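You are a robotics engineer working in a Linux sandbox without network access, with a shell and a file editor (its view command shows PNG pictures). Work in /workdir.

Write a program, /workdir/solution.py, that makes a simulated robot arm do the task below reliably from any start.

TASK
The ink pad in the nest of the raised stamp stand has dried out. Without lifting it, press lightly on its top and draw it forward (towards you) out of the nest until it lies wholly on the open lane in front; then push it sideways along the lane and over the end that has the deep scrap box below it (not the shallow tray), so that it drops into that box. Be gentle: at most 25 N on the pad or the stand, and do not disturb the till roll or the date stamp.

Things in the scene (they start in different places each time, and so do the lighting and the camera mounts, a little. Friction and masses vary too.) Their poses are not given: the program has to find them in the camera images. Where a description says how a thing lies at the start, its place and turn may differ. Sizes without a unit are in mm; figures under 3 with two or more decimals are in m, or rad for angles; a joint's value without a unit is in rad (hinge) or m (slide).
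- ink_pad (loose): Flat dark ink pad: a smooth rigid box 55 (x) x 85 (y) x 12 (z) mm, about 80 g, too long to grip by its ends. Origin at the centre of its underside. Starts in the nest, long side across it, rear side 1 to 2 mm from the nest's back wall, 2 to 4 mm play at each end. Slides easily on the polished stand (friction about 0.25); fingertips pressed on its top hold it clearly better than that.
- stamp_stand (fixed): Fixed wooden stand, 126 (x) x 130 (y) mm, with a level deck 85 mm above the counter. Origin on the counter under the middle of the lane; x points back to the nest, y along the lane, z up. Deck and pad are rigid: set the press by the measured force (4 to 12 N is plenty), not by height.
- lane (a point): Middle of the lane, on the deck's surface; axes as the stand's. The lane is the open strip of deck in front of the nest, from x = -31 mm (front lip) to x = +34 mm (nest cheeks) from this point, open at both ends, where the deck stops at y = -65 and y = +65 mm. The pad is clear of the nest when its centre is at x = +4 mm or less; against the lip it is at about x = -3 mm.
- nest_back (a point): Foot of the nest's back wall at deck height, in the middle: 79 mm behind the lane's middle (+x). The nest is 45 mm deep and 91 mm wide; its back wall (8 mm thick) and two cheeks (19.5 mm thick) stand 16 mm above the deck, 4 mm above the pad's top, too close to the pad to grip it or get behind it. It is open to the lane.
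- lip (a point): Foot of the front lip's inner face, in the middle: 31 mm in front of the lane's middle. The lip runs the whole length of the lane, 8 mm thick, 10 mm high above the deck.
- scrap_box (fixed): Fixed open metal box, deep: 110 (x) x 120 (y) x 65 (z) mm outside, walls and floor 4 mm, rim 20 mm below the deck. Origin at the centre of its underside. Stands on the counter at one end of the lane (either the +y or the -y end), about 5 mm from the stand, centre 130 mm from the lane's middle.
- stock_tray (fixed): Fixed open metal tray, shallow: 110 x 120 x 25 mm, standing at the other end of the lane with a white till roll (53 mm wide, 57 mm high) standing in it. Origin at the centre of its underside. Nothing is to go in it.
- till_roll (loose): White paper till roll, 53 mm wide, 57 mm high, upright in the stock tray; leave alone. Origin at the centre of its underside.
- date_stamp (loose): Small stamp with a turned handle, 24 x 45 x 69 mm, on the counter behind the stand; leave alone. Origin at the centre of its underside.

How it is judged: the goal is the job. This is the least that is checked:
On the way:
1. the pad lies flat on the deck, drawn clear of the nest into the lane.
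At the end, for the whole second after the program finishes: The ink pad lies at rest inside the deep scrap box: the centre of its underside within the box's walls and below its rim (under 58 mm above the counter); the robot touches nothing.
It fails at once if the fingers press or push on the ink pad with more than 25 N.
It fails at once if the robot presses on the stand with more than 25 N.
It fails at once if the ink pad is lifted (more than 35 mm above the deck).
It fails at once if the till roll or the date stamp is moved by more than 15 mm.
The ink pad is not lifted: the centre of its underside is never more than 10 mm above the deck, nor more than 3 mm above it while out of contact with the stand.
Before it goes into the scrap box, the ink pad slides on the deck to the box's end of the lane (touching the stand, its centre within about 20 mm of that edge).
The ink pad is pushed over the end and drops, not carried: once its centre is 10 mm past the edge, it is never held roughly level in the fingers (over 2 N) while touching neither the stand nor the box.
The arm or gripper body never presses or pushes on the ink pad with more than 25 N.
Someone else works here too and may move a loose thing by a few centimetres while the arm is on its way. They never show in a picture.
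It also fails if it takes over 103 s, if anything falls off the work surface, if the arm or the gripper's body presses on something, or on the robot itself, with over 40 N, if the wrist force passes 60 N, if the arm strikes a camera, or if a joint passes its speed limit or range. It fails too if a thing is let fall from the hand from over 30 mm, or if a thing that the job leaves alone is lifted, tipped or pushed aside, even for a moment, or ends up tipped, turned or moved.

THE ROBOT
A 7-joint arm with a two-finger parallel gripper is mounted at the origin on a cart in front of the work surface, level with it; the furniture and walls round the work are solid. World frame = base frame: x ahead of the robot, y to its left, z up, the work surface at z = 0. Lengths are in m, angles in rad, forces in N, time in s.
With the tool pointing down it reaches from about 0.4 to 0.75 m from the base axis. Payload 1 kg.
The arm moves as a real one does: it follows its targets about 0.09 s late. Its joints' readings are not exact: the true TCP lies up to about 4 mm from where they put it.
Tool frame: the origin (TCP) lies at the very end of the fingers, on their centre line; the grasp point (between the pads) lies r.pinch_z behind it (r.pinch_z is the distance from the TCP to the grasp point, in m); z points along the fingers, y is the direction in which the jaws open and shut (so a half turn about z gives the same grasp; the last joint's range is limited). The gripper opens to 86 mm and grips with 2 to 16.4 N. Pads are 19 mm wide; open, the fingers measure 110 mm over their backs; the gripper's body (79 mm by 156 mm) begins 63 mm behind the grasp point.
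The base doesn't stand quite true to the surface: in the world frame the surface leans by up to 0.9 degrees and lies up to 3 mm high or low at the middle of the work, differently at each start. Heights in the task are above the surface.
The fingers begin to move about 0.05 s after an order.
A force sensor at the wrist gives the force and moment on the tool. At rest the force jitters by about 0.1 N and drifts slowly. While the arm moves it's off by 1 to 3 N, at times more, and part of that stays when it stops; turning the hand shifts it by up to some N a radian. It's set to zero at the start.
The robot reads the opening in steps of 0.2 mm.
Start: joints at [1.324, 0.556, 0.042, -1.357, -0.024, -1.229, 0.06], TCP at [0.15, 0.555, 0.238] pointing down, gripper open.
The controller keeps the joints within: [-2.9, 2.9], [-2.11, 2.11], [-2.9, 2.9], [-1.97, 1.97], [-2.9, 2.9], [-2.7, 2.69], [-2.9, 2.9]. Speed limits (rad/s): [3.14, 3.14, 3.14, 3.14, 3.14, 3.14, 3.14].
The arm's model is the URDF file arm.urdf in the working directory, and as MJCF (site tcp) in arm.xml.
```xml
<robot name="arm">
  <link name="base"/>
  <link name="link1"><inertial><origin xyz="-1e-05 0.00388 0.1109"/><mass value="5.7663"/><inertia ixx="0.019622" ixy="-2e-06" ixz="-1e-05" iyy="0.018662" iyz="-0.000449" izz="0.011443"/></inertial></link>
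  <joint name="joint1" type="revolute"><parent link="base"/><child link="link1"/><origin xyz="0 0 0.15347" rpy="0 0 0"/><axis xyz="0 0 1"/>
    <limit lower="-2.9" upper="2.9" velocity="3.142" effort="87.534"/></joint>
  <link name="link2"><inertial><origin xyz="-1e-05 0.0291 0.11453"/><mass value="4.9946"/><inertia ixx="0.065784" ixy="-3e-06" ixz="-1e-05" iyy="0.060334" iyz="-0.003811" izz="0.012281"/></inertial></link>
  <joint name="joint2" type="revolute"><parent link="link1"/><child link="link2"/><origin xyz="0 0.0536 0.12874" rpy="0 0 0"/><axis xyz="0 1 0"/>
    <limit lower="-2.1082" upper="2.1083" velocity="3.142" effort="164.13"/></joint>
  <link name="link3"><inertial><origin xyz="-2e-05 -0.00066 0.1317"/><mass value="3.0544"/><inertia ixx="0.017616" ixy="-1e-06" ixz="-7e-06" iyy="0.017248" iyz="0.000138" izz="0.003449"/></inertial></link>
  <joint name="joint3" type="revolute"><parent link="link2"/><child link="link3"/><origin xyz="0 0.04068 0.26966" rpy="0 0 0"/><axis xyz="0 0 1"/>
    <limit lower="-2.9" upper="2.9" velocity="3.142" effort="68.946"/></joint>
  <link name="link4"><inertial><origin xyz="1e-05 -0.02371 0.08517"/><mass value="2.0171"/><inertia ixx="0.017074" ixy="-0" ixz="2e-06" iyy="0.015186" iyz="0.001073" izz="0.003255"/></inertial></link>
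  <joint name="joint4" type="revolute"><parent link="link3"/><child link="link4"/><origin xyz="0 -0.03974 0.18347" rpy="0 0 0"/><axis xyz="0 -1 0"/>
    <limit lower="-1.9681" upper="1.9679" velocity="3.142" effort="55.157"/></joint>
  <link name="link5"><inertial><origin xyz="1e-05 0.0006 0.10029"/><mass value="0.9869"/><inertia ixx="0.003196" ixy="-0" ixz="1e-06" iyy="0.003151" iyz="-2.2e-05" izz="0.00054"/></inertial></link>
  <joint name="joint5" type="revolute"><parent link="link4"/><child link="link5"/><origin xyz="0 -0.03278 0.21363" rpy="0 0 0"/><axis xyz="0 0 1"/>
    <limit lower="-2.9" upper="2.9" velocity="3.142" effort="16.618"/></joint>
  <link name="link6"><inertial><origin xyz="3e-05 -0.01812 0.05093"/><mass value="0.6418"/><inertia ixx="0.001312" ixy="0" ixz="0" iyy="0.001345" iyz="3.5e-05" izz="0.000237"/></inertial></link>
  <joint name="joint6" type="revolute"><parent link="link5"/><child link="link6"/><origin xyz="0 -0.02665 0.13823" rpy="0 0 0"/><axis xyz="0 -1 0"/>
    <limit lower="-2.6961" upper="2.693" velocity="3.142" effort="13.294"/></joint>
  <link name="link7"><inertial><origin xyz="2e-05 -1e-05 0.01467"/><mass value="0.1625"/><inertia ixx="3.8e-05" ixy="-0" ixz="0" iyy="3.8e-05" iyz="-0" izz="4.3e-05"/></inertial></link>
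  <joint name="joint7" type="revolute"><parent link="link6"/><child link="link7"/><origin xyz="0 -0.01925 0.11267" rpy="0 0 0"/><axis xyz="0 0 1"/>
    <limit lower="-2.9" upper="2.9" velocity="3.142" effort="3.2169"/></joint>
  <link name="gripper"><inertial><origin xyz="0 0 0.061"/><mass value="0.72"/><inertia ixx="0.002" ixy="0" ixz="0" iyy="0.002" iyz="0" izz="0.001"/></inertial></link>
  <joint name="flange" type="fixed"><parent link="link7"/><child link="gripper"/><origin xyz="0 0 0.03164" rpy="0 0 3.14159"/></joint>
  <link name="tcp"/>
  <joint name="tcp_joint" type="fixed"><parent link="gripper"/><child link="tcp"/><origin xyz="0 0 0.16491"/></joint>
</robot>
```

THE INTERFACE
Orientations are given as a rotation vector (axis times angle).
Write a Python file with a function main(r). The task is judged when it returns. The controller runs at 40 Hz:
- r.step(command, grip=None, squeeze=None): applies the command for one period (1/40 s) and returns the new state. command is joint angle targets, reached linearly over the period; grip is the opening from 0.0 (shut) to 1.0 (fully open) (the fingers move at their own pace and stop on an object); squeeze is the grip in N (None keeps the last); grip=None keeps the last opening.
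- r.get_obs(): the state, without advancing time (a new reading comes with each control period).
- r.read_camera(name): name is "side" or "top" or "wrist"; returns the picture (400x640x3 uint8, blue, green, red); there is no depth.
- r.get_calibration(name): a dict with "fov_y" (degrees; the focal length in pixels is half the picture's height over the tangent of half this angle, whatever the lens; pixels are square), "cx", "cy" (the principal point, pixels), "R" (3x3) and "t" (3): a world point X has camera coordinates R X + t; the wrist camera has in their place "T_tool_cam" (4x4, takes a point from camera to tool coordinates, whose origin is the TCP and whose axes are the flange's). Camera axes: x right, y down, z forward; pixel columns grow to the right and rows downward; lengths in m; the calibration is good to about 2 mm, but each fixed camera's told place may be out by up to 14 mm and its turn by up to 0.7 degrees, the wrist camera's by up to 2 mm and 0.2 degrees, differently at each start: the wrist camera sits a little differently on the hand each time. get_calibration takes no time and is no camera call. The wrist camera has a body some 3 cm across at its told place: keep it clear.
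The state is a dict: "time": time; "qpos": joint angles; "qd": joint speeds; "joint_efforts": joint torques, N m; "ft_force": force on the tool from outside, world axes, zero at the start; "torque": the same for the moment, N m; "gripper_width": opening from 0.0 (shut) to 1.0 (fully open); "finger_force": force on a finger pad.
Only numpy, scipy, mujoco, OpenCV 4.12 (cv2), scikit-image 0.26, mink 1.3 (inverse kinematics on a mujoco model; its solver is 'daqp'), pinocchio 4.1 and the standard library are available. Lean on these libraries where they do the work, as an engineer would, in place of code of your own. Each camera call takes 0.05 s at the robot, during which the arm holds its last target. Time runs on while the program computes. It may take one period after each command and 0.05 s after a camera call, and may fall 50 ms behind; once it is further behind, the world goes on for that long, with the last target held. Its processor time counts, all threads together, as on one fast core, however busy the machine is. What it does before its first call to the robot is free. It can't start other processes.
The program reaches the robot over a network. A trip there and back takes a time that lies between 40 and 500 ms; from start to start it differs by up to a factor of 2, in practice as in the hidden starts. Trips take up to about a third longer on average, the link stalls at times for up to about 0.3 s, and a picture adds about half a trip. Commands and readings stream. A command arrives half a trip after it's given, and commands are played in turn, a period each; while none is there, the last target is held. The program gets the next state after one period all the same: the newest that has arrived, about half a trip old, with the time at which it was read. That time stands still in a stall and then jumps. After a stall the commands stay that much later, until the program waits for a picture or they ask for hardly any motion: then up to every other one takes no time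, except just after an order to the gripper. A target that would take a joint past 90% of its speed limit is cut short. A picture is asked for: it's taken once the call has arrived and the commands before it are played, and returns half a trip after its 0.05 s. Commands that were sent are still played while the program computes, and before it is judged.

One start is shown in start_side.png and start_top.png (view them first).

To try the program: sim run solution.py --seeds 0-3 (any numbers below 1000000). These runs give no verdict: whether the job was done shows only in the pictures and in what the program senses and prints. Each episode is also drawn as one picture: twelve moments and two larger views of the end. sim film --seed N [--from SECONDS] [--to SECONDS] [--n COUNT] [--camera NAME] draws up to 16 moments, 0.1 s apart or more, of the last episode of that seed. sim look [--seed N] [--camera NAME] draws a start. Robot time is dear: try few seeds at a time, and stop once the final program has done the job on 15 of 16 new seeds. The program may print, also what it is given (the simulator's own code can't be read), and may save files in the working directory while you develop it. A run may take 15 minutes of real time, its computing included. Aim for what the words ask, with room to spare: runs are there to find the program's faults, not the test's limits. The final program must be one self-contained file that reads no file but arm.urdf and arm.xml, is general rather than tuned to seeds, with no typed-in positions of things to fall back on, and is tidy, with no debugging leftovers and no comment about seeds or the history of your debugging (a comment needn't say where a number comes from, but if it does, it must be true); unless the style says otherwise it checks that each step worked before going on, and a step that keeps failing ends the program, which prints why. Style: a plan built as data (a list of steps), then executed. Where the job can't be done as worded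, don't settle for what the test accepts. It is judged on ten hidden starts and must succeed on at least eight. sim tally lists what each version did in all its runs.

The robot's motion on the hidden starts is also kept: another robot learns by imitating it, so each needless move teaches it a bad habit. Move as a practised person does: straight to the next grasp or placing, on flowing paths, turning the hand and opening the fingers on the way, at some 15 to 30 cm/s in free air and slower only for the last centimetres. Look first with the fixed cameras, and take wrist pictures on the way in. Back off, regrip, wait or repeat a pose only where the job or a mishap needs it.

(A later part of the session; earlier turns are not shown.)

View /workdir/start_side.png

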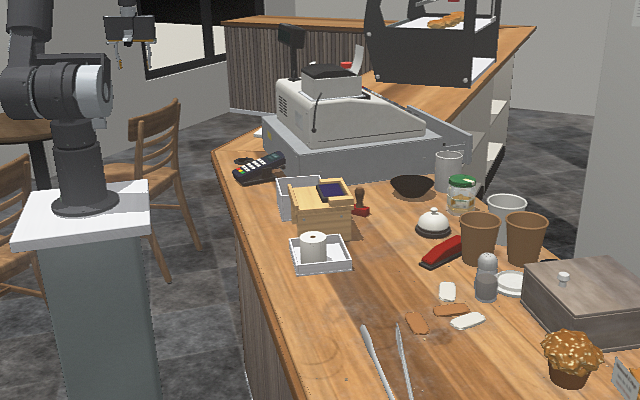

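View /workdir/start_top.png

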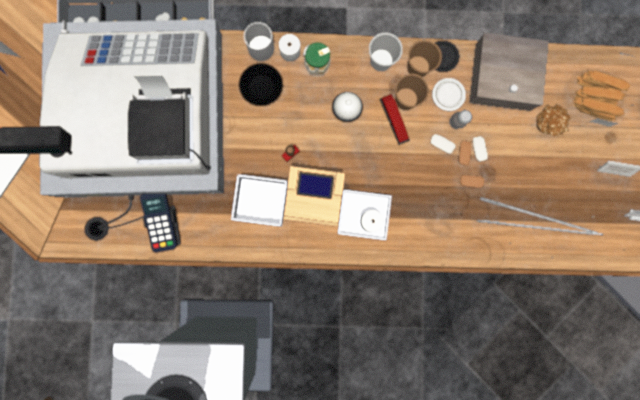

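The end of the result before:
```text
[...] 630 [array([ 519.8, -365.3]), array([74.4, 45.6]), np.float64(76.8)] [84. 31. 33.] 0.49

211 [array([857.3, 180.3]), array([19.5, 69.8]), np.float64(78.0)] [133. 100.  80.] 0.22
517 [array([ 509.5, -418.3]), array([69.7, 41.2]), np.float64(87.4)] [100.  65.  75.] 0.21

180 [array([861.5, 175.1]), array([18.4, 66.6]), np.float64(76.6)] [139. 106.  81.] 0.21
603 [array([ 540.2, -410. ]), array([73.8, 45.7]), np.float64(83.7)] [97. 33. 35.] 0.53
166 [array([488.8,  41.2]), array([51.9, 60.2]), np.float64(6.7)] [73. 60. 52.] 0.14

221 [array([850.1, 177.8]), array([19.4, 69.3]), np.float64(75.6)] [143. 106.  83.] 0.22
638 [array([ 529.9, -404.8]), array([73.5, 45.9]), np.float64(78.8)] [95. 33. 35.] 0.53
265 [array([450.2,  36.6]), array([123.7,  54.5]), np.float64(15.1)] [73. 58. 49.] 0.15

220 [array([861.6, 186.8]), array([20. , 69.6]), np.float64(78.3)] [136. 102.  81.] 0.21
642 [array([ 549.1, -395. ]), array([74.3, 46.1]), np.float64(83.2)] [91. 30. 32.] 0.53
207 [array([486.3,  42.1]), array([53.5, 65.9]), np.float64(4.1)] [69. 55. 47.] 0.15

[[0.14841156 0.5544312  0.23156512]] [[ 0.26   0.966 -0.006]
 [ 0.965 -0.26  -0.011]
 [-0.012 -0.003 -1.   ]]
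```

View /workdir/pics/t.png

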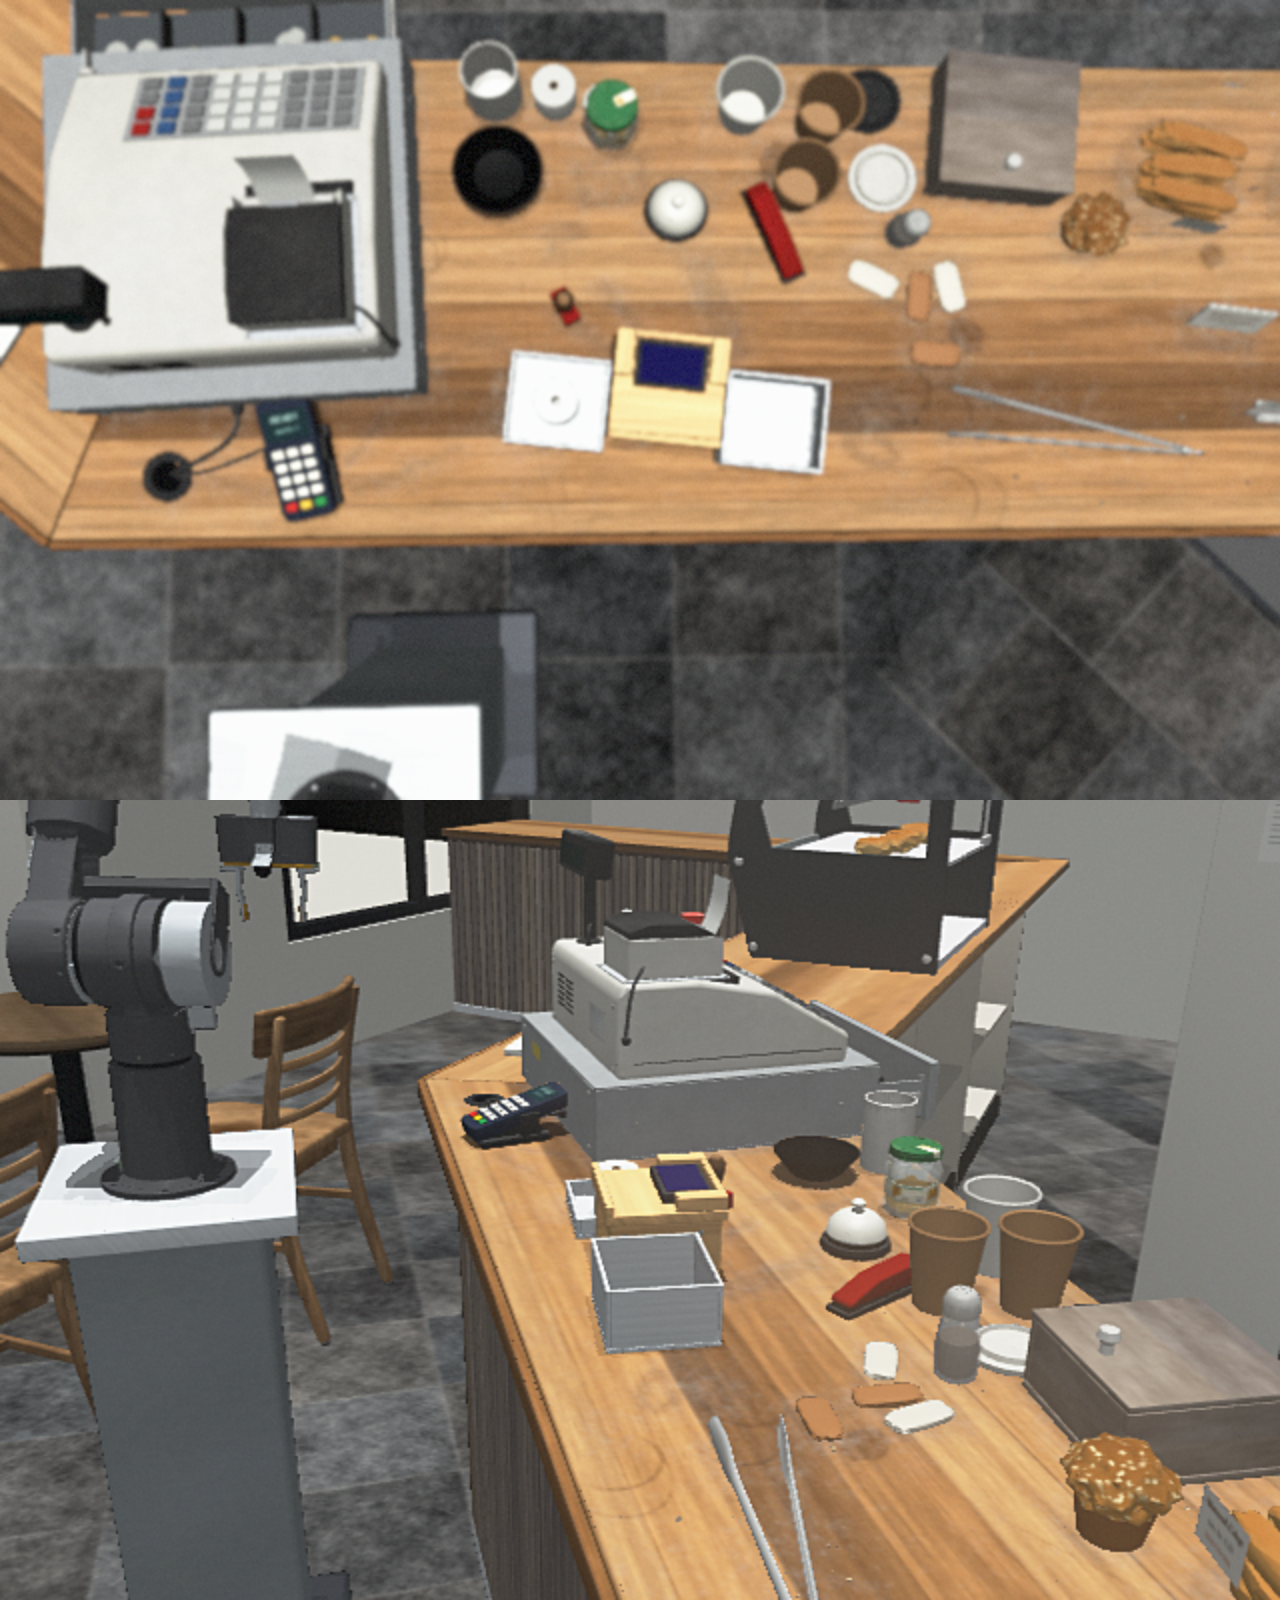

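```bash
cd /workdir; cat > exp1.py <<'E'
import numpy as np, pickle, time, cv2, mujoco, mink
from scipy.spatial.transform import Rotation as Rot
def K(c): f=200/np.tan(np.radians(c['fov_y'])/2); return np.array([[f,0,c['cx']],[0,f,c['cy']],[0,0,1]])
def bp(c,uv,z):
    uv=np.atleast_2d(uv); d=np.c_[uv,np.ones(len(uv))]@np.linalg.inv(K(c)).T@c['R']; o=-c['R'].T@c['t']
    return o+d*((z-o[2])/d[:,2:])
def blob(img,c):
    im=cv2.GaussianBlur(img,(0,0),.8).astype(float)
    b=(im[...,0]-np.maximum(im[...,1],im[...,2]))/(im[...,0]+20)
    n,l,st,ce=cv2.connectedComponentsWithStats((b>.15).astype('u1'))
    i=1+np.argmax(st[1:,4]); P=bp(c,np.argwhere(l==i)[:,::-1],.097)[:,:2]
    (x,y),(w,h),a=cv2.minAreaRect((P*1000).astype('f4')); print(x,y,w,h,a)
    return np.array([x,y])/1000,np.radians((a+45)%90-45)
m=mujoco.MjModel.from_xml_path('arm.xml');D=mujoco.MjData(m)
def fk(q):
    D.qpos[:]=q;mujoco.mj_kinematics(m,D);T=np.eye(4);T[:3,3]=D.site_xpos[0];T[:3,:3]=D.site_xmat[0].reshape(3,3);return T
cfg=mink.Configuration(m); ft=mink.FrameTask('tcp','site',1.,.5); pt=mink.PostureTask(m,cost=[0,0,.02,0,0,0,0]); pt.set_target(np.zeros(7))
def ik(p,yaw):
    R=Rot.from_euler('ZX',[yaw,np.pi]).as_matrix()
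    ft.set_target(mink.SE3.from_rotation_and_translation(mink.SO3.from_matrix(R),p))
    for _ in range(2): cfg.integrate_inplace(mink.solve_ik(cfg,[ft,pt],1.,'daqp',1e-6),1.)
    return cfg.q.copy()
mj=lambda u:u**3*(10-15*u+6*u*u)
def main(r):
    L=[];pics=[]
    def st(p,yaw,g=None,tag=''):
        q=ik(p,yaw);o=r.step(q,g);L.append(dict(o,cmd=q,p=p.copy(),tcp=fk(o['qpos'])[:3,3],tag=tag));return o
    def pic():
        im=r.read_camera('wrist');o=r.get_obs();c=dict(r.get_calibration('wrist'));T=np.linalg.inv(fk(o['qpos'])@c['T_tool_cam']);c['R']=T[:3,:3];c['t']=T[:3,3];pics.append((im,c,o));return im,c
    def mv(a,b,yaw,T,tag,hold=0):
        n=int(T*40)
        for i in range(n+hold): st(a+(b-a)*mj(min(1,(i+1)/n)),yaw,tag=tag)
        return b
    o=r.get_obs();cfg.update(o['qpos']);T0=fk(o['qpos']);p0=T0[:3,3];y0=np.arctan2(T0[1,0],T0[0,0])
    top=r.read_camera('top');c,a=blob(top,r.get_calibration('top'))
    ex=np.array([np.cos(a),np.sin(a),0]);ey=np.array([-np.sin(a),np.cos(a),0])
    yaw=a-np.pi/2; p1=np.r_[c,.19]-.015*ex
    n=200
    for i in range(n):
        s=mj((i+1)/n);az=np.arctan2(p0[1],p0[0])*(1-s)+np.arctan2(p1[1],p1[0])*s
        rr=np.hypot(*p0[:2])*(1-s)+np.hypot(*p1[:2])*s; rr-=4*s*(1-s)*(.5*(np.hypot(*p0[:2])+np.hypot(*p1[:2]))-.44)
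        st(np.array([rr*np.cos(az),rr*np.sin(az),p0[2]*(1-s)+p1[2]*s]),y0*(1-s)+yaw*s,.2,'swing')
    for i in range(30): st(p1,yaw,tag='hover')
    c,a=blob(*pic())
    p=mv(p1,np.r_[c,.14],yaw,.8,'d1',20); blob(*pic())
    p=mv(p,np.r_[c,.11],yaw,.8,'d2',20); f0=L[-1]['ft_force']
    while p[2]>.08:
        p=p-[0,0,.005/40];o=st(p,yaw,tag='touch')
        if o['ft_force'][2]-f0[2]>4: break
    for i in range(60): st(p,yaw,tag='hold')
    p=mv(p,p-.050*ex,yaw,1.5,'draw',30)
    p=mv(p,p+[0,0,.03],yaw,.6,'up',20); blob(*pic())
    pickle.dump((L,pics,top,r.get_calibration('top')),open('data/exp_%d.pkl'%int(time.time()*1000),'wb'))
E
sim run exp1.py --seeds 0-1
cat > p.py <<'E'
import numpy as np,pickle,glob,cv2,sys
fs=sorted(glob.glob('data/exp_*'))[-2:];rows=[]
np.set_printoptions(precision=1,suppress=True,linewidth=200)
for f in fs:
    L,pics,*_=pickle.load(open(f,'rb'));rows.append(np.hstack([p[0] for p in pics]))
    for i,l in enumerate(L):
        if i%(16 if l['tag']=='swing' else 6)==0: print(i,l['tag'],'%.2f'%l['time'],l['p']*1000,(l['tcp']-l['p'])*1000,l['ft_force'],(l['qpos']-l['cmd'])*1000)
cv2.imwrite('pics/t.png',np.vstack(rows))
E
python p.py
```

View /workdir/pics/t.png

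```text
seed 0: ran (19.94 s)
  peaks (forces smoothed over 0.04 s; joint_speed as a share of its limit): {'wrist_N': 22.33, 'joint_speed': 0.23}
  printed:
    519.8447265625 -365.1976623535156 73.80531311035156 45.252220153808594 76.785400390625
    511.65216064453125 -366.1067199707031 74.10295867919922 45.701168060302734 76.86211395263672
    511.44134521484375 -365.87811279296875 74.78793334960938 45.672447204589844 77.11847686767578
    466.0437316894531 -351.44097900390625 75.04345703125 45.93214416503906 77.2701644897461
seed 1: ran (20.63 s)
  peaks (forces smoothed over 0.04 s; joint_speed as a share of its limit): {'wrist_N': 24.23, 'joint_speed': 0.21}
  printed:
    511.9096374511719 -257.7684326171875 44.6491813659668 72.83430480957031 11.031791687011719
    521.9585571289062 -270.3911437988281 43.23612976074219 60.47346878051758 10.94304084777832
    522.390380859375 -273.00213623046875 43.54087829589844 66.87488555908203 11.01011848449707
    474.9644775390625 -279.4204406738281 44.27519989013672 68.33216094970703 13.247235298156738
seed 0 drawn, picture: /workdir/pics/film_10_0.png
seed 1 drawn, picture: /workdir/pics/film_10_1.png
2 run
0 swing 0.57 [147.7 552.  235.4] [-0.1  0.   0. ] [0.  0.2 0.1] [-27.7  -4.1  43.7  -2.2 -21.5 -11.   16.7]
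16 swing 0.97 [152.2 547.9 235.2] [-4.6  4.1  0.3] [ 0.   0.  -0.1] [-18.3   1.5  43.7   8.4 -21.5 -15.9  11.6]
32 swing 1.34 [176.1 525.5 233.9] [-28.2  25.    2.3] [ 0.7 -0.   0.4] [ 57.8  30.8   2.5  60.2  -0.7 -29.6 -30.7]
48 swing 1.75 [222.7 476.1 231. ] [-62.5  63.8   2.1] [-0.5  0.4 -0.1] [145.9  76.7   0.4 135.3  -0.3 -61.4 -77.2]
64 swing 2.17 [282.5 399.4 226.5] [-84.4 103.8   6.2] [-0.1  0.4 -0.5] [ 235.8   96.9   -0.2  176.5    0.3  -79.4 -124.8]
80 swing 2.57 [342.1 303.1 220.6] [-88.5 136.    8.8] [-1.2  0.  -0.7] [ 317.2   87.8   -0.4  165.     0.2  -75.9 -166.3]
96 swing 2.97 [394.2 197.1 214. ] [-82.  157.7  10.9] [-3.2 -0.3 -0. ] [ 382.7   48.1   -1.1  108.5    0.3  -58.2 -196.6]
112 swing 3.37 [437.5  87.5 207.2] [-68.9 165.1  11.8] [-4.1 -0.5 -0.7] [ 404.6  -14.6   -1.4   17.7    0.   -29.  -202.2]
128 swing 3.77 [470.3 -22.3 201. ] [-53.8 166.5  12.9] [-4.   0.9 -0.3] [ 385.8  -76.7   -1.5  -74.3   -0.1    4.5 -187.6]
144 swing 4.17 [ 489.6 -123.4  196. ] [-37.  154.6  11.3] [-5.   1.5  0.1] [ 322.6 -113.4   -1.5 -144.3   -0.1   36.5 -153.8]
160 swing 4.58 [ 496.6 -201.7  192.5] [-17.5 126.2   9. ] [-4.5  2.4  0.8] [ 235.7 -110.8   -1.4 -156.8   -0.1   52.5 -111.6]
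176 swing 4.96 [ 497.4 -246.5  190.6] [-6.2 82.9  6.4] [-6.   2.6 -0.1] [ 143.1  -82.1   -1.3 -122.2   -0.1   45.3  -68. ]
192 swing 5.36 [ 497.2 -260.2  190. ] [-1.3 33.   2.4] [-5.   3.2 -0.1] [ 54.9 -33.9  -1.1 -52.7  -0.1  20.4 -26.3]
204 hover 5.67 [ 497.2 -260.6  190. ] [-0.3  8.3  0.3] [-4.9  3.8 -0.1] [ 14.3  -8.1  -1.1 -13.8  -0.1   5.6  -6.8]
210 hover 5.82 [ 497.2 -260.6  190. ] [-0.3  2.7  0.1] [-5.1  4.1 -0.3] [ 5.1 -2.8 -1.  -5.  -0.1  2.  -2.4]
216 hover 5.97 [ 497.2 -260.6  190. ] [-0.3  0.3  0. ] [-5.3  4.3 -0.1] [ 1.2 -0.5 -1.  -1.1 -0.1  0.4 -0.4]
222 hover 6.12 [ 497.2 -260.6  190. ] [-0.2 -0.2  0.1] [-5.   4.3 -0. ] [ 0.3 -0.1 -1.  -0.1 -0.   0.  -0. ]
228 hover 6.28 [ 497.2 -260.6  190. ] [-0.2 -0.2  0.1] [-5.   4.3  0.1] [ 0.3 -0.1 -0.9 -0.1 -0.  -0.   0. ]
234 d1 7.20 [ 497.9 -260.9  188.5] [-0.7  0.4  1.5] [-5.1  4.3 -0.1] [-0.  -3.1  0.2 -0.8  0.1 -2.4 -0.1]
240 d1 7.35 [ 502.8 -262.8  178.7] [-5.6  2.2 11.3] [-5.2  4.  -0. ] [ -0.9 -23.5   0.1  -6.2  -0.  -17.3  -0.7]
246 d1 7.49 [ 511.  -266.1  162.1] [-13.8   5.5  28. ] [-5.   4.2  0. ] [ -1.7 -58.6   0.2 -17.3  -0.  -41.3  -1.6]
252 d1 7.64 [ 518.5 -269.   147. ] [-21.2   8.5  43.1] [-5.1  4.2  0. ] [ -2.5 -91.    0.3 -29.3   0.  -61.6  -2.5]
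258 d1 7.80 [ 521.8 -270.3  140.4] [-24.3   9.6  48.3] [-5.5  4.2  0.9] [  -2.9 -102.1    0.1  -33.9   -0.1  -70.1   -2.9]
264 d1 7.96 [ 522.  -270.4  140. ] [-18.9   7.1  38.2] [-4.7  4.7  0.6] [ -2.9 -80.9   0.2 -28.1  -0.1 -53.1  -2.1]
270 d1 8.10 [ 522.  -270.4  140. ] [-11.6   3.8  21.4] [-5.4  4.4  0.3] [ -3.  -46.3   0.4 -18.2  -0.  -30.   -1.2]
276 d1 8.26 [ 522.  -270.4  140. ] [-4.4  0.4  4.9] [-5.   3.9 -0.4] [ -3.1 -11.6   0.6  -6.1  -0.   -8.8  -0.4]
282 d2 9.16 [ 522.  -270.4  140. ] [ 0.2  0.2 -0.4] [-5.   4.2  0. ] [ 0.1  0.8  0.5  0.5 -0.1 -0.1 -0. ]
288 d2 9.33 [ 522.  -270.4  137.8] [0.2 0.2 1.8] [-5.   4.2  0. ] [ 0.1 -1.8  0.5  2.7 -0.1 -5.  -0. ]
294 d2 9.48 [ 522.  -270.4  130.2] [0.3 0.2 9.6] [-5.   4.3  0.1] [  0.1 -10.9   0.5  10.6  -0.1 -21.8   0. ]
300 d2 9.63 [ 522.  -270.4  119.8] [ 0.3  0.2 19.9] [-4.8  4.3 -0. ] [  0.1 -23.5   0.5  20.5  -0.1 -44.3  -0. ]
306 d2 9.78 [ 522.  -270.4  112.2] [ 0.3  0.1 27.5] [-5.2  4.3  0.2] [  0.1 -33.1   0.5  27.4  -0.1 -60.7  -0. ]
312 d2 9.94 [ 522.  -270.4  110. ] [ 2.5 -0.9 29.6] [-5.1  4.3  0.1] [  0.1 -35.8   0.4  29.2  -0.1 -57.3   0. ]
318 d2 10.04 [ 522.  -270.4  110. ] [ 3.  -1.1 25.1] [-4.2  3.9  0.6] [  0.2 -30.6   0.4  24.4  -0.2 -45.5   0. ]
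324 d2 10.23 [ 522.  -270.4  110. ] [ 0.8 -0.   9.5] [-4.8  4.1  0.6] [  0.1 -11.9   0.5   9.   -0.1 -19.1   0. ]
330 d2 10.38 [ 522.  -270.4  110. ] [0.1 0.3 1.8] [-4.8  4.2 -0.1] [ 0.  -2.2  0.6  2.  -0.1 -4.7  0. ]
336 touch 10.53 [ 522.  -270.4  109.6] [0.4 0.4 0.4] [-4.8  4.2 -0.1] [ 0.1 -0.4  0.6  0.7  0.4 -1.   0. ]
342 touch 10.69 [ 522.  -270.4  108.9] [0.4 0.3 1.1] [-4.9  4.2 -0. ] [ 0.1 -1.3  0.5  1.3  0.4 -2.4 -0. ]
348 touch 10.83 [ 522.  -270.4  108.1] [0.4 0.3 1.9] [-4.9  4.2 -0.1] [ 0.1 -2.3  0.6  2.   0.4 -3.9 -0. ]
354 touch 10.94 [ 522.  -270.4  107.4] [0.5 0.3 2.7] [-4.8  4.3  0.3] [ 0.1 -3.4  0.5  2.7  0.4 -5.5 -0. ]
360 touch 11.13 [ 522.  -270.4  106.6] [0.1 0.5 3.1] [-4.9  4.3  0.1] [ 0.1 -4.3  0.6  2.1  0.4 -6.4 -0. ]
366 touch 11.27 [ 522.  -270.4  105.9] [0.3 0.4 3.2] [-4.7  4.1 -0. ] [ 0.1 -4.4  0.6  2.6  0.4 -6.4  0. ]
372 touch 11.42 [ 522.  -270.4  105.1] [0.2 0.4 2.9] [-4.8  4.2 -0. ] [ 0.1 -3.9  0.6  2.4  0.4 -6.4 -0. ]
378 touch 11.58 [ 522.  -270.4  104.4] [0.2 0.4 2.9] [-4.8  4.2  0.1] [ 0.1 -3.8  0.5  2.4  0.4 -6.3 -0. ]
384 touch 11.71 [ 522.  -270.4  103.6] [0.2 0.4 3. ] [-4.9  4.1 -0. ] [ 0.1 -4.   0.6  2.6  0.4 -6.6 -0. ]
390 touch 11.88 [ 522.  -270.4  102.9] [0.2 0.4 2.9] [-5.   4.2  0.1] [ 0.1 -3.8  0.5  2.5  0.4 -6.3  0. ]
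396 touch 12.03 [ 522.  -270.4  102.1] [0.2 0.4 2.9] [-4.7  4.   0.1] [ 0.1 -3.8  0.6  2.5  0.4 -6.3  0. ]
402 touch 12.18 [ 522.  -270.4  101.4] [0.2 0.4 2.9] [-4.9  4.1  0.1] [ 0.1 -3.8  0.6  2.4  0.4 -6.3 -0. ]
408 touch 12.32 [ 522.  -270.4  100.6] [-0.1 -0.2  3.2] [-5.   4.   0.1] [-0.1 -4.1 -0.4  2.6  0.3 -6.6 -0. ]
414 touch 12.48 [ 522.  -270.4   99.9] [-0.   0.1  3. ] [-5.1  4.3  0.2] [ 0.2 -4.  -0.3  2.5  0.5 -6.5 -0. ]
420 touch 12.63 [ 522.  -270.4   99.1] [-0.1 -0.1  3.1] [-5.   4.3  0.4] [ 0.1 -4.  -0.4  2.4  0.4 -6.4 -0. ]
426 touch 12.78 [ 522.  -270.4   98.4] [-0.1 -0.1  3.1] [-5.   4.2  0.2] [ 0.  -4.1 -0.5  2.5  0.4 -6.5 -0. ]
432 touch 12.93 [ 522.  -270.4   97.6] [-0.   0.   3.1] [-4.8  4.2  0.2] [ 0.2 -4.1 -0.3  2.5  0.4 -6.5 -0. ]
438 touch 13.09 [ 522.  -270.4   96.9] [-0.1 -0.1  3. ] [-4.8  4.4  0. ] [ 0.1 -3.9 -0.4  2.4  0.4 -6.3 -0. ]
444 touch 13.23 [ 522.  -270.4   96.1] [-0.1 -0.1  3. ] [-4.9  4.1  0.2] [ 0.  -4.  -0.4  2.4  0.4 -6.4  0. ]
450 touch 13.38 [ 522.  -270.4   95.4] [-0.1 -0.1  3.6] [-5.4  4.8  2.6] [ 0.1 -4.6 -0.5  2.9  0.3 -7.5  0.1]
456 hold 13.53 [ 522.  -270.4   95. ] [-0.  -0.2  3.9] [-6.   5.4  5.8] [ 0.3 -5.1 -0.7  3.2  0.2 -8.1  0.3]
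462 hold 13.67 [ 522.  -270.4   95. ] [-0.  -0.2  3.9] [-6.4  6.   8.7] [ 0.4 -5.  -0.7  3.3  0.2 -8.1  0.5]
468 hold 13.83 [ 522.  -270.4   95. ] [-0.  -0.2  3.8] [-7.   6.4 11.2] [ 0.5 -4.9 -0.9  3.3  0.1 -8.1  0.7]
474 hold 13.97 [ 522.  -270.4   95. ] [ 0.3 -0.5  3.8] [-7.   6.4 13. ] [ 0.5 -4.7 -1.   3.5 -0.2 -7.   0.6]
480 hold 14.12 [ 522.  -270.4   95. ] [ 0.3 -0.5  3.8] [-7.3  6.9 14. ] [ 0.5 -4.7 -1.   3.6 -0.2 -6.9  0.6]
486 hold 14.29 [ 522.  -270.4   95. ] [ 0.3 -0.5  3.8] [-7.3  7.1 14.2] [ 0.4 -4.6 -1.   3.6 -0.1 -6.9  0.7]
492 hold 14.43 [ 522.  -270.4   95. ] [ 0.3 -0.5  3.8] [-7.4  6.8 14. ] [ 0.5 -4.6 -1.   3.6 -0.1 -6.9  0.6]
498 hold 14.54 [ 522.  -270.4   95. ] [ 0.4 -0.5  3.8] [-7.4  6.9 14.2] [ 0.5 -4.7 -1.1  3.6 -0.1 -6.8  0.6]
504 hold 14.73 [ 522.  -270.4   95. ] [ 0.3 -0.5  3.8] [-7.6  6.9 14.1] [ 0.5 -4.6 -1.   3.6 -0.2 -6.9  0.6]
510 hold 14.88 [ 522.  -270.4   95. ] [ 0.3 -0.5  3.8] [-7.4  6.8 14. ] [ 0.5 -4.6 -1.   3.6 -0.2 -6.9  0.6]
516 draw 15.01 [ 521.9 -270.4   95. ] [ 0.4 -0.5  3.8] [-7.5  6.7 14. ] [ 0.6 -4.5 -1.   3.8 -0.2 -6.9  0.7]
522 draw 15.18 [ 520.7 -270.6   95. ] [ 1.7 -0.3  3.8] [-7.5  6.8 14. ] [ 1.8 -2.8 -1.   7.5 -0.2 -8.9  2. ]
528 draw 15.32 [ 516.9 -271.4   95. ] [5.4 0.5 3.8] [-7.4  6.8 14.1] [  5.7   2.5  -1.   18.5  -0.2 -14.6   5.8]
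534 draw 15.46 [ 510.4 -272.6   95. ] [11.9  1.7  3.8] [-7.5  6.8 14.1] [ 12.5  11.5  -1.   37.2  -0.2 -24.4  12.6]
540 draw 15.64 [ 502.  -274.3   95. ] [20.3  3.4  3.8] [-7.5  6.9 14.5] [ 21.5  23.   -1.   61.2  -0.2 -36.8  21.6]
546 draw 15.79 [ 492.9 -276.1   95. ] [29.4  5.1  3.8] [-6.9  7.1 18.5] [ 31.6  34.3  -1.1  84.7  -0.4 -47.3  31.7]
552 draw 15.91 [ 484.4 -277.7   95. ] [37.8  6.8  3.7] [-6.1  7.7 24.8] [ 41.4  43.7  -1.  103.7  -1.4 -53.9  40.2]
558 draw 16.08 [ 478. -279.   95.] [44.1  8.   4. ] [ 0.1  7.8 20.1] [ 45.3  43.2   1.2 104.3   1.1 -40.7  40.1]
564 draw 16.23 [ 474.2 -279.7   95. ] [39.6  5.   4.1] [ 0.1  6.5 19.8] [ 39.5  37.1  -0.   91.5  -0.1 -31.4  34.4]
570 draw 16.37 [ 472.9 -279.9   95. ] [33.2  3.3  4.2] [ 0.1  5.5 19.6] [ 32.5  27.8   0.1  72.5  -0.7 -20.7  26.7]
576 draw 16.53 [ 472.9 -280.    95. ] [23.8  0.9  4.3] [ 0.1  5.4 19.5] [21.6 15.3 -0.  47.1 -0.9 -7.2 16.1]
582 draw 16.68 [ 472.9 -280.    95. ] [17.2 -0.6  4.4] [ 0.3  5.2 20. ] [14.   6.7 -0.1 29.7 -0.9  1.5  8.7]
588 draw 16.83 [ 472.9 -280.    95. ] [13.4 -1.4  4.4] [ 0.3  5.3 19.5] [ 9.5  1.8 -0.1 19.6 -0.9  6.7  4.3]
594 draw 16.98 [ 472.9 -280.    95. ] [12.2 -1.7  4.4] [ 0.3  5.2 19.9] [ 8.   0.1 -0.  16.2 -0.9  8.6  2.8]
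600 draw 17.10 [ 472.9 -280.    95. ] [12.2 -1.7  4.4] [ 0.3  5.3 20.1] [ 8.  -0.  -0.  16.  -1.   8.8  2.6]
606 up 17.27 [ 472.9 -280.    95.5] [12.2 -1.7  3.9] [ 0.2  5.4 20.2] [ 8.   0.7 -0.  15.6 -0.9  9.8  2.6]
612 up 17.43 [ 472.9 -280.   103.3] [12.1 -1.7 -3.9] [ 0.3  5.3 20.1] [ 8.  11.8  0.   9.4 -0.9 27.2  2.6]
618 up 17.57 [ 472.9 -280.   116.7] [ 12.2  -1.7 -17.3] [ 0.2  5.3 20. ] [ 8.  30.6  0.  -2.2 -0.9 57.6  2.6]
624 up 17.70 [ 472.9 -280.   124.5] [ 12.2  -1.7 -25.1] [ 0.4  5.3 20. ] [ 8.  41.1 -0.  -9.3 -0.9 75.3  2.6]
630 up 17.87 [ 472.9 -280.   125. ] [ 12.1  -1.7 -25.6] [ 0.5  4.9 18.6] [  7.9  41.6   0.  -10.1  -1.   76.7   2.7]
636 up 18.02 [ 472.9 -280.   125. ] [  1.9   1.7 -25.4] [-5.1  4.4 -0.7] [  5.2  37.6  -0.7 -17.6  -0.3  53.4   3.1]
642 up 18.18 [ 472.9 -280.   125. ] [ -2.7   3.4 -13.5] [-5.5  4.6  0.4] [  3.9  17.4  -0.7 -14.7  -0.3  21.3   1.7]
0 swing 0.54 [148.2 554.5 231.6] [0.2 0.4 0.6] [-0.1  0.1  0.2] [-28.   -2.1  43.7   3.  -21.5 -16.4  16.4]
16 swing 0.93 [153.2 549.9 231.4] [-4.7  5.   0.8] [0.1 0.2 0.3] [-17.9   4.2  43.6  14.8 -21.6 -21.8   9.8]
32 swing 1.32 [178.6 525.  230.2] [-28.9  29.8  -1.2] [0.2 0.3 0.3] [ 62.   44.2   1.4  73.   -0.7 -31.3 -40.5]
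48 swing 1.73 [227.9 470.4 227.5] [-63.   68.    2.9] [0.6 0.7 0.6] [150.4  80.    0.1 143.6   0.2 -63.9 -96.7]
64 swing 2.14 [289.8 386.8 223.4] [-82.4 107.6   5.5] [0.5 0.7 0.8] [ 240.8   99.     0.   177.5    0.2  -78.  -155. ]
80 swing 2.53 [350.6 283.4 218. ] [-85.4 139.5   8. ] [ 0.5 -0.8  0.9] [ 325.9   84.3   -0.3  156.3    0.1  -70.2 -207.4]
96 swing 2.94 [404.8 170.4 212. ] [-77.  155.4   9.7] [ 4.2 -1.4  0.5] [ 382.3   31.2   -1.    79.1   -0.   -44.8 -237.8]
112 swing 3.34 [452.1  50.6 205.8] [-67.5 165.1  10.4] [ 4.3 -5.   0.2] [ 402.5  -41.4   -1.2  -27.6   -0.1  -10.1 -243.1]
128 swing 3.74 [488.1 -74.9 200.1] [-57.2 172.5  11.2] [ 3.4 -7.   0.2] [ 381.7 -114.2   -1.1 -141.4    0.    30.9 -224.6]
144 swing 4.14 [ 506.9 -195.   195.5] [-33.6 169.8  10.1] [ 2.7 -9.6  0.1] [ 321.5 -147.7   -0.9 -213.2   -0.1   72.6 -186.4]
160 swing 4.53 [ 509.9 -289.8  192.3] [-11.2 143.2   8.1] [ 1.6 -8.4  0. ] [ 237.  -143.1   -0.8 -226.9   -0.1   89.4 -137. ]
176 swing 4.94 [ 506.9 -344.5  190.5] [ 0.4 88.2  5.5] [ 0.4 -9.7  1.3] [ 132.8  -99.4   -0.6 -165.8   -0.1   70.5  -77.4]
192 swing 5.33 [ 505.3 -361.2  190. ] [ 1.1 34.2  2.9] [ -1.  -10.    0.5] [ 48.9 -43.2  -0.5 -72.4  -0.1  31.7 -29.1]
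204 hover 5.62 [ 505.2 -361.8  190. ] [0.4 9.2 0.3] [-1.7 -9.4  0.8] [ 13.1 -10.8  -0.4 -19.7   0.    8.8  -7.8]
210 hover 5.78 [ 505.2 -361.8  190. ] [0.1 2.6 0. ] [-1.5 -9.9  0.8] [ 3.9 -3.  -0.3 -5.7  0.   2.6 -2.2]
216 hover 5.94 [ 505.2 -361.8  190. ] [ 0.   0.5 -0. ] [-1.4 -9.6  0.6] [ 0.8 -0.4 -0.3 -0.9  0.1  0.3 -0.2]
222 hover 6.09 [ 505.2 -361.8  190. ] [0.1 0.3 0. ] [-1.4 -9.5  0.6] [ 0.5 -0.1 -0.2 -0.2  0.1 -0.1  0. ]
228 hover 6.22 [ 505.2 -361.8  190. ] [0.1 0.2 0.1] [-1.6 -9.6  0.5] [ 0.4 -0.1 -0.2 -0.1  0.2 -0.   0. ]
234 d1 7.14 [ 505.4 -361.9  188.5] [-0.3  0.1  1.6] [-1.5 -9.5  0.6] [-0.  -1.9 -0.2  1.2  0.1 -3.   0. ]
240 d1 7.28 [ 506.7 -362.7  178.7] [-1.5  0.9 11.4] [-1.4 -9.4  0.7] [  0.  -13.8  -0.2   8.6   0.1 -22.2   0.1]
246 d1 7.43 [ 508.8 -364.2  162.1] [-3.6  2.4 28. ] [-1.5 -9.5  0.6] [  0.1 -34.7  -0.2  19.7   0.1 -54.3   0.1]
252 d1 7.59 [ 510.8 -365.5  147. ] [-5.5  3.6 42.9] [-1.4 -9.5  0.7] [  0.1 -54.1  -0.2  28.2   0.1 -82.5   0.1]
258 d1 7.73 [ 511.6 -366.1  140.4] [-5.1  3.4 46.5] [-1.7 -9.1  0.9] [  0.1 -58.2  -0.2  31.4   0.1 -88.1   0.2]
264 d1 7.88 [ 511.7 -366.1  140. ] [-2.2  1.5 35.8] [-1.6 -9.2  1.7] [  0.2 -44.2  -0.3  25.2   0.  -63.6   0.2]
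270 d1 8.03 [ 511.7 -366.1  140. ] [-1.8  1.2 16.2] [-1.7 -9.9  0.2] [  0.1 -20.6  -0.1  10.3   0.1 -31.2   0.2]
276 d1 8.17 [ 511.7 -366.1  140. ] [-0.7  0.6  3.9] [-2.  -9.6  0.4] [ 0.1 -4.8  0.   2.9  0.1 -9.5  0.2]
282 d2 9.06 [ 511.7 -366.1  140. ] [-0.3 -0.2 -0.3] [-1.8 -9.6  0.7] [-0.4  0.5 -0.1 -0.1  0.  -0.   0.2]
288 d2 9.19 [ 511.7 -366.1  137.8] [-0.3 -0.2  1.9] [-1.7 -9.8  0.7] [-0.5 -1.9 -0.1  2.3  0.1 -4.7  0.2]
294 d2 9.36 [ 511.7 -366.1  130.2] [-0.3 -0.3  9.6] [-1.6 -9.5  0.7] [ -0.6 -10.1  -0.1  10.4   0.  -20.9   0.2]
300 d2 9.45 [ 511.7 -366.1  119.8] [-0.3 -0.2 19.8] [-1.6 -9.6  0.7] [ -0.5 -21.4  -0.   20.6   0.1 -42.5   0.2]
306 d2 9.66 [ 511.7 -366.1  112.2] [-0.1 -0.4 27.4] [-1.4 -9.9  0.8] [ -0.6 -30.1  -0.1  27.3  -0.  -56.7   0.2]
312 d2 9.81 [ 511.7 -366.1  110. ] [ 0.2 -0.6 27.5] [-1.6 -9.7  1. ] [ -0.6 -31.3  -0.1  25.5   0.  -53.9   0.2]
318 d2 9.96 [ 511.7 -366.1  110. ] [ 0.1 -0.5 18.9] [-1.9 -9.6  0.5] [ -0.5 -21.8  -0.   17.2  -0.  -36.9   0.2]
324 d2 10.08 [ 511.7 -366.1  110. ] [-0.5 -0.2  9.2] [-1.4 -9.2  0.5] [ -0.6 -10.7  -0.    8.1   0.  -19.5   0.2]
330 d2 10.26 [ 511.7 -366.1  110. ] [-0.5 -0.1  0.8] [-1.9 -9.5  0.3] [-0.6 -0.9  0.   0.9  0.  -3.1  0.2]
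336 touch 10.41 [ 511.7 -366.1  109.6] [-0.2 -0.3  0.3] [-1.8 -9.5  0.8] [-0.6 -0.3 -0.   0.5 -0.  -0.8  0.2]
342 touch 10.56 [ 511.7 -366.1  108.9] [-0.3 -0.3  1. ] [-1.7 -9.5  0.7] [-0.6 -1.1 -0.   1.  -0.  -2.3  0.2]
348 touch 10.69 [ 511.7 -366.1  108.1] [-0.2 -0.3  1.8] [-1.5 -9.5  0.9] [-0.6 -2.  -0.   1.8 -0.  -3.7  0.2]
354 touch 10.85 [ 511.7 -366.1  107.4] [-0.1 -0.4  2.6] [-1.6 -9.6  0.7] [-0.5 -3.  -0.   2.5 -0.1 -5.3  0.2]
360 touch 11.00 [ 511.7 -366.1  106.6] [ 0.2 -0.6  3.4] [-1.4 -9.5  0.6] [-0.6 -3.8 -0.   3.1 -0.  -5.6  0.2]
366 touch 11.15 [ 511.7 -366.1  105.9] [-0.1 -0.4  3. ] [-1.7 -9.6  0.5] [-0.6 -3.7  0.   2.4 -0.  -5.5  0.2]
372 touch 11.29 [ 511.7 -366.1  105.1] [-0.3 -0.3  2.8] [-1.8 -9.7  0.5] [-0.6 -3.3 -0.   2.4 -0.1 -5.8  0.2]
378 touch 11.44 [ 511.7 -366.1  104.4] [-0.2 -0.3  2.8] [-1.6 -9.7  0.4] [-0.6 -3.3  0.   2.5 -0.  -5.9  0.2]
384 touch 11.61 [ 511.7 -366.1  103.6] [-0.2 -0.3  2.8] [-1.7 -9.6  0.7] [-0.6 -3.2 -0.   2.4 -0.1 -5.7  0.2]
390 touch 11.76 [ 511.7 -366.1  102.9] [-0.2 -0.3  2.8] [-1.6 -9.6  0.8] [-0.6 -3.3  0.   2.4 -0.1 -5.7  0.2]
396 touch 11.91 [ 511.7 -366.1  102.1] [-0.2 -0.3  2.8] [-1.5 -9.6  0.8] [-0.6 -3.3  0.   2.4 -0.  -5.7  0.2]
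402 touch 12.06 [ 511.7 -366.1  101.4] [-0.2 -0.3  2.8] [-1.4 -9.5  0.6] [-0.6 -3.3  0.   2.4 -0.  -5.7  0.2]
408 touch 12.21 [ 511.7 -366.1  100.6] [-0.2 -0.3  2.8] [-1.7 -9.7  0.8] [-0.6 -3.3  0.   2.3 -0.1 -5.6  0.2]
414 touch 12.35 [ 511.7 -366.1   99.9] [-0.2 -0.3  2.8] [-1.4 -9.5  0.6] [-0.5 -3.4 -0.   2.4 -0.  -5.7  0.2]
420 touch 12.51 [ 511.7 -366.1   99.1] [-0.2 -0.3  2.8] [-1.5 -9.3  0.7] [-0.6 -3.3  0.   2.3 -0.  -5.7  0.2]
426 touch 12.65 [ 511.7 -366.1   98.4] [-0.2 -0.2  2.8] [-1.6 -9.6  2. ] [-0.2 -3.4 -0.   2.4 -0.3 -5.9  0.1]
432 touch 12.81 [ 511.7 -366.1   97.6] [-0.  -0.2  3.6] [-2.1 -8.8  3.8] [ 0.2 -4.2 -0.3  3.  -0.4 -7.1 -0.2]
438 hold 12.96 [ 511.7 -366.1   97.5] [-0.  -0.2  3.7] [-2.8 -8.4  7.1] [ 0.3 -4.3 -0.4  3.  -0.5 -7.2 -0.2]
444 hold 13.09 [ 511.7 -366.1   97.5] [-0.  -0.2  3.7] [-3.3 -7.8  8.8] [ 0.4 -4.3 -0.5  3.1 -0.5 -7.1 -0.1]
450 hold 13.26 [ 511.7 -366.1   97.5] [-0.  -0.2  3.6] [-3.7 -7.4 11.1] [ 0.6 -4.2 -0.6  3.  -0.6 -7.  -0.1]
456 hold 13.38 [ 511.7 -366.1   97.5] [-0.  -0.2  3.6] [-4.  -7.  12.5] [ 0.7 -4.2 -0.7  3.  -0.7 -7.  -0.1]
462 hold 13.55 [ 511.7 -366.1   97.5] [-0.  -0.2  3.6] [-4.2 -7.  12.6] [ 0.7 -4.2 -0.7  3.  -0.7 -6.9 -0.1]
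468 hold 13.70 [ 511.7 -366.1   97.5] [-0.  -0.2  3.6] [-4.2 -7.  12.6] [ 0.7 -4.2 -0.7  3.  -0.7 -7.  -0.1]
474 hold 13.86 [ 511.7 -366.1   97.5] [-0.  -0.2  3.6] [-4.3 -7.1 12.6] [ 0.7 -4.2 -0.7  3.  -0.7 -7.  -0.1]
480 hold 14.01 [ 511.7 -366.1   97.5] [-0.  -0.2  3.6] [-4.3 -6.9 12.7] [ 0.7 -4.2 -0.7  3.  -0.7 -7.  -0.1]
486 hold 14.15 [ 511.7 -366.1   97.5] [-0.  -0.2  3.6] [-4.3 -6.9 12.7] [ 0.7 -4.2 -0.7  3.  -0.7 -6.9 -0.1]
492 hold 14.29 [ 511.7 -366.1   97.5] [-0.  -0.2  3.6] [-4.2 -6.9 12.6] [ 0.7 -4.2 -0.8  3.  -0.7 -6.9 -0.1]
498 draw 14.45 [ 511.4 -366.    97.5] [ 0.2 -0.2  3.6] [-4.3 -7.  12.7] [ 0.8 -3.7 -0.7  4.  -0.7 -7.4  0.1]
504 draw 14.59 [ 509.4 -365.6   97.5] [ 2.2 -0.7  3.6] [-4.2 -6.9 12.6] [  1.9  -0.1  -0.7  11.6  -0.7 -11.5   1.2]
510 draw 14.76 [ 504.8 -364.5   97.5] [ 6.9 -1.8  3.6] [-4.2 -7.  12.6] [  4.6   8.4  -0.7  29.5  -0.7 -20.8   3.9]
516 draw 14.91 [ 497.6 -362.8   97.5] [14.  -3.5  3.6] [-4.3 -6.9 12.7] [  8.8  21.3  -0.7  56.5  -0.7 -35.    8. ]
522 draw 15.04 [ 488.8 -360.7   97.5] [22.8 -5.5  3.6] [-4.1 -6.9 15.1] [ 14.1  36.2  -0.8  87.6  -0.8 -50.3  13.3]
528 draw 15.21 [ 479.8 -358.6   97.5] [31.8 -7.6  3.6] [-2.7 -7.  23.1] [ 19.9  49.2  -0.9 114.6  -1.4 -60.   18.1]
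534 draw 15.34 [ 472.  -356.8   97.5] [39.6 -9.4  3.7] [  1.  -10.   19.2] [ 24.8  55.1  -0.6 127.3  -1.7 -55.1  19.5]
540 draw 15.51 [ 466.5 -355.5   97.5] [39.8 -9.1  3.8] [  3.4 -11.1  17.4] [ 25.3  50.   -0.2 117.1  -1.3 -42.8  17.4]
546 draw 15.66 [ 463.6 -354.8   97.5] [33.9 -7.6  3.8] [  4.2 -11.2  16.9] [ 22.1  39.   -0.1  94.1  -1.3 -30.9  13.9]
552 draw 15.78 [ 463.  -354.7   97.5] [27.6 -6.2  3.8] [  3.6 -10.7  17.1] [ 18.3  28.2  -0.1  71.5  -1.3 -19.3  10.1]
558 draw 15.95 [ 463.  -354.7   97.5] [18.7 -4.2  3.8] [  3.5 -10.6  17. ] [12.8 13.3 -0.1 40.6 -1.3 -3.6  4.6]
564 draw 16.10 [ 463.  -354.7   97.5] [13.8 -3.1  3.8] [  3.7 -10.8  17.1] [ 9.6  5.1 -0.1 23.7 -1.2  5.   1.5]
570 draw 16.25 [ 463.  -354.7   97.5] [11.7 -2.7  3.8] [  3.5 -10.9  17.1] [ 8.2  1.5 -0.1 16.1 -1.2  9.   0.1]
576 draw 16.40 [ 463.  -354.7   97.5] [11.4 -2.6  3.8] [  3.3 -10.9  17.2] [ 8.   0.9 -0.1 14.9 -1.3  9.8 -0.2]
582 draw 16.56 [ 463.  -354.7   97.5] [11.4 -2.6  3.8] [  3.4 -10.9  17.2] [ 8.   0.9 -0.1 14.9 -1.3  9.8 -0.2]
588 up 16.71 [ 463.  -354.7   99.4] [11.4 -2.6  1.9] [  3.5 -10.8  17.4] [ 8.   3.5 -0.1 13.4 -1.3 13.9 -0.2]
594 up 16.86 [ 463.  -354.7  110.2] [11.4 -2.6 -8.8] [  3.4 -10.9  17.3] [ 8.  17.6 -0.1  4.5 -1.3 36.9 -0.2]
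600 up 17.01 [ 463.  -354.7  122.9] [ 11.4  -2.6 -21.6] [  3.5 -10.8  17.3] [ 8.  33.8 -0.1 -7.1 -1.3 64.6 -0.2]
606 up 17.16 [ 463.  -354.7  127.5] [ 11.4  -2.6 -26.2] [  3.3 -10.9  17. ] [  8.   39.3  -0.1 -11.5  -1.3  74.7  -0.2]
612 up 17.30 [ 463.  -354.7  127.5] [  5.2   0.7 -26.2] [ -1.3 -10.1   3.7] [  6.7  36.7  -0.4 -16.9  -0.7  59.6  -0.1]
618 up 17.45 [ 463.  -354.7  127.5] [ -1.1   4.6 -19.2] [-1.8 -9.5 -0.1] [  5.4  24.   -0.1 -18.1  -0.   30.7  -0. ]
624 up 17.61 [ 463.  -354.7  127.5] [-0.5  1.7 -3.8] [-1.5 -9.1  1. ] [ 2.4  3.8 -0.4 -5.4 -0.2  6.3 -0. ]
```

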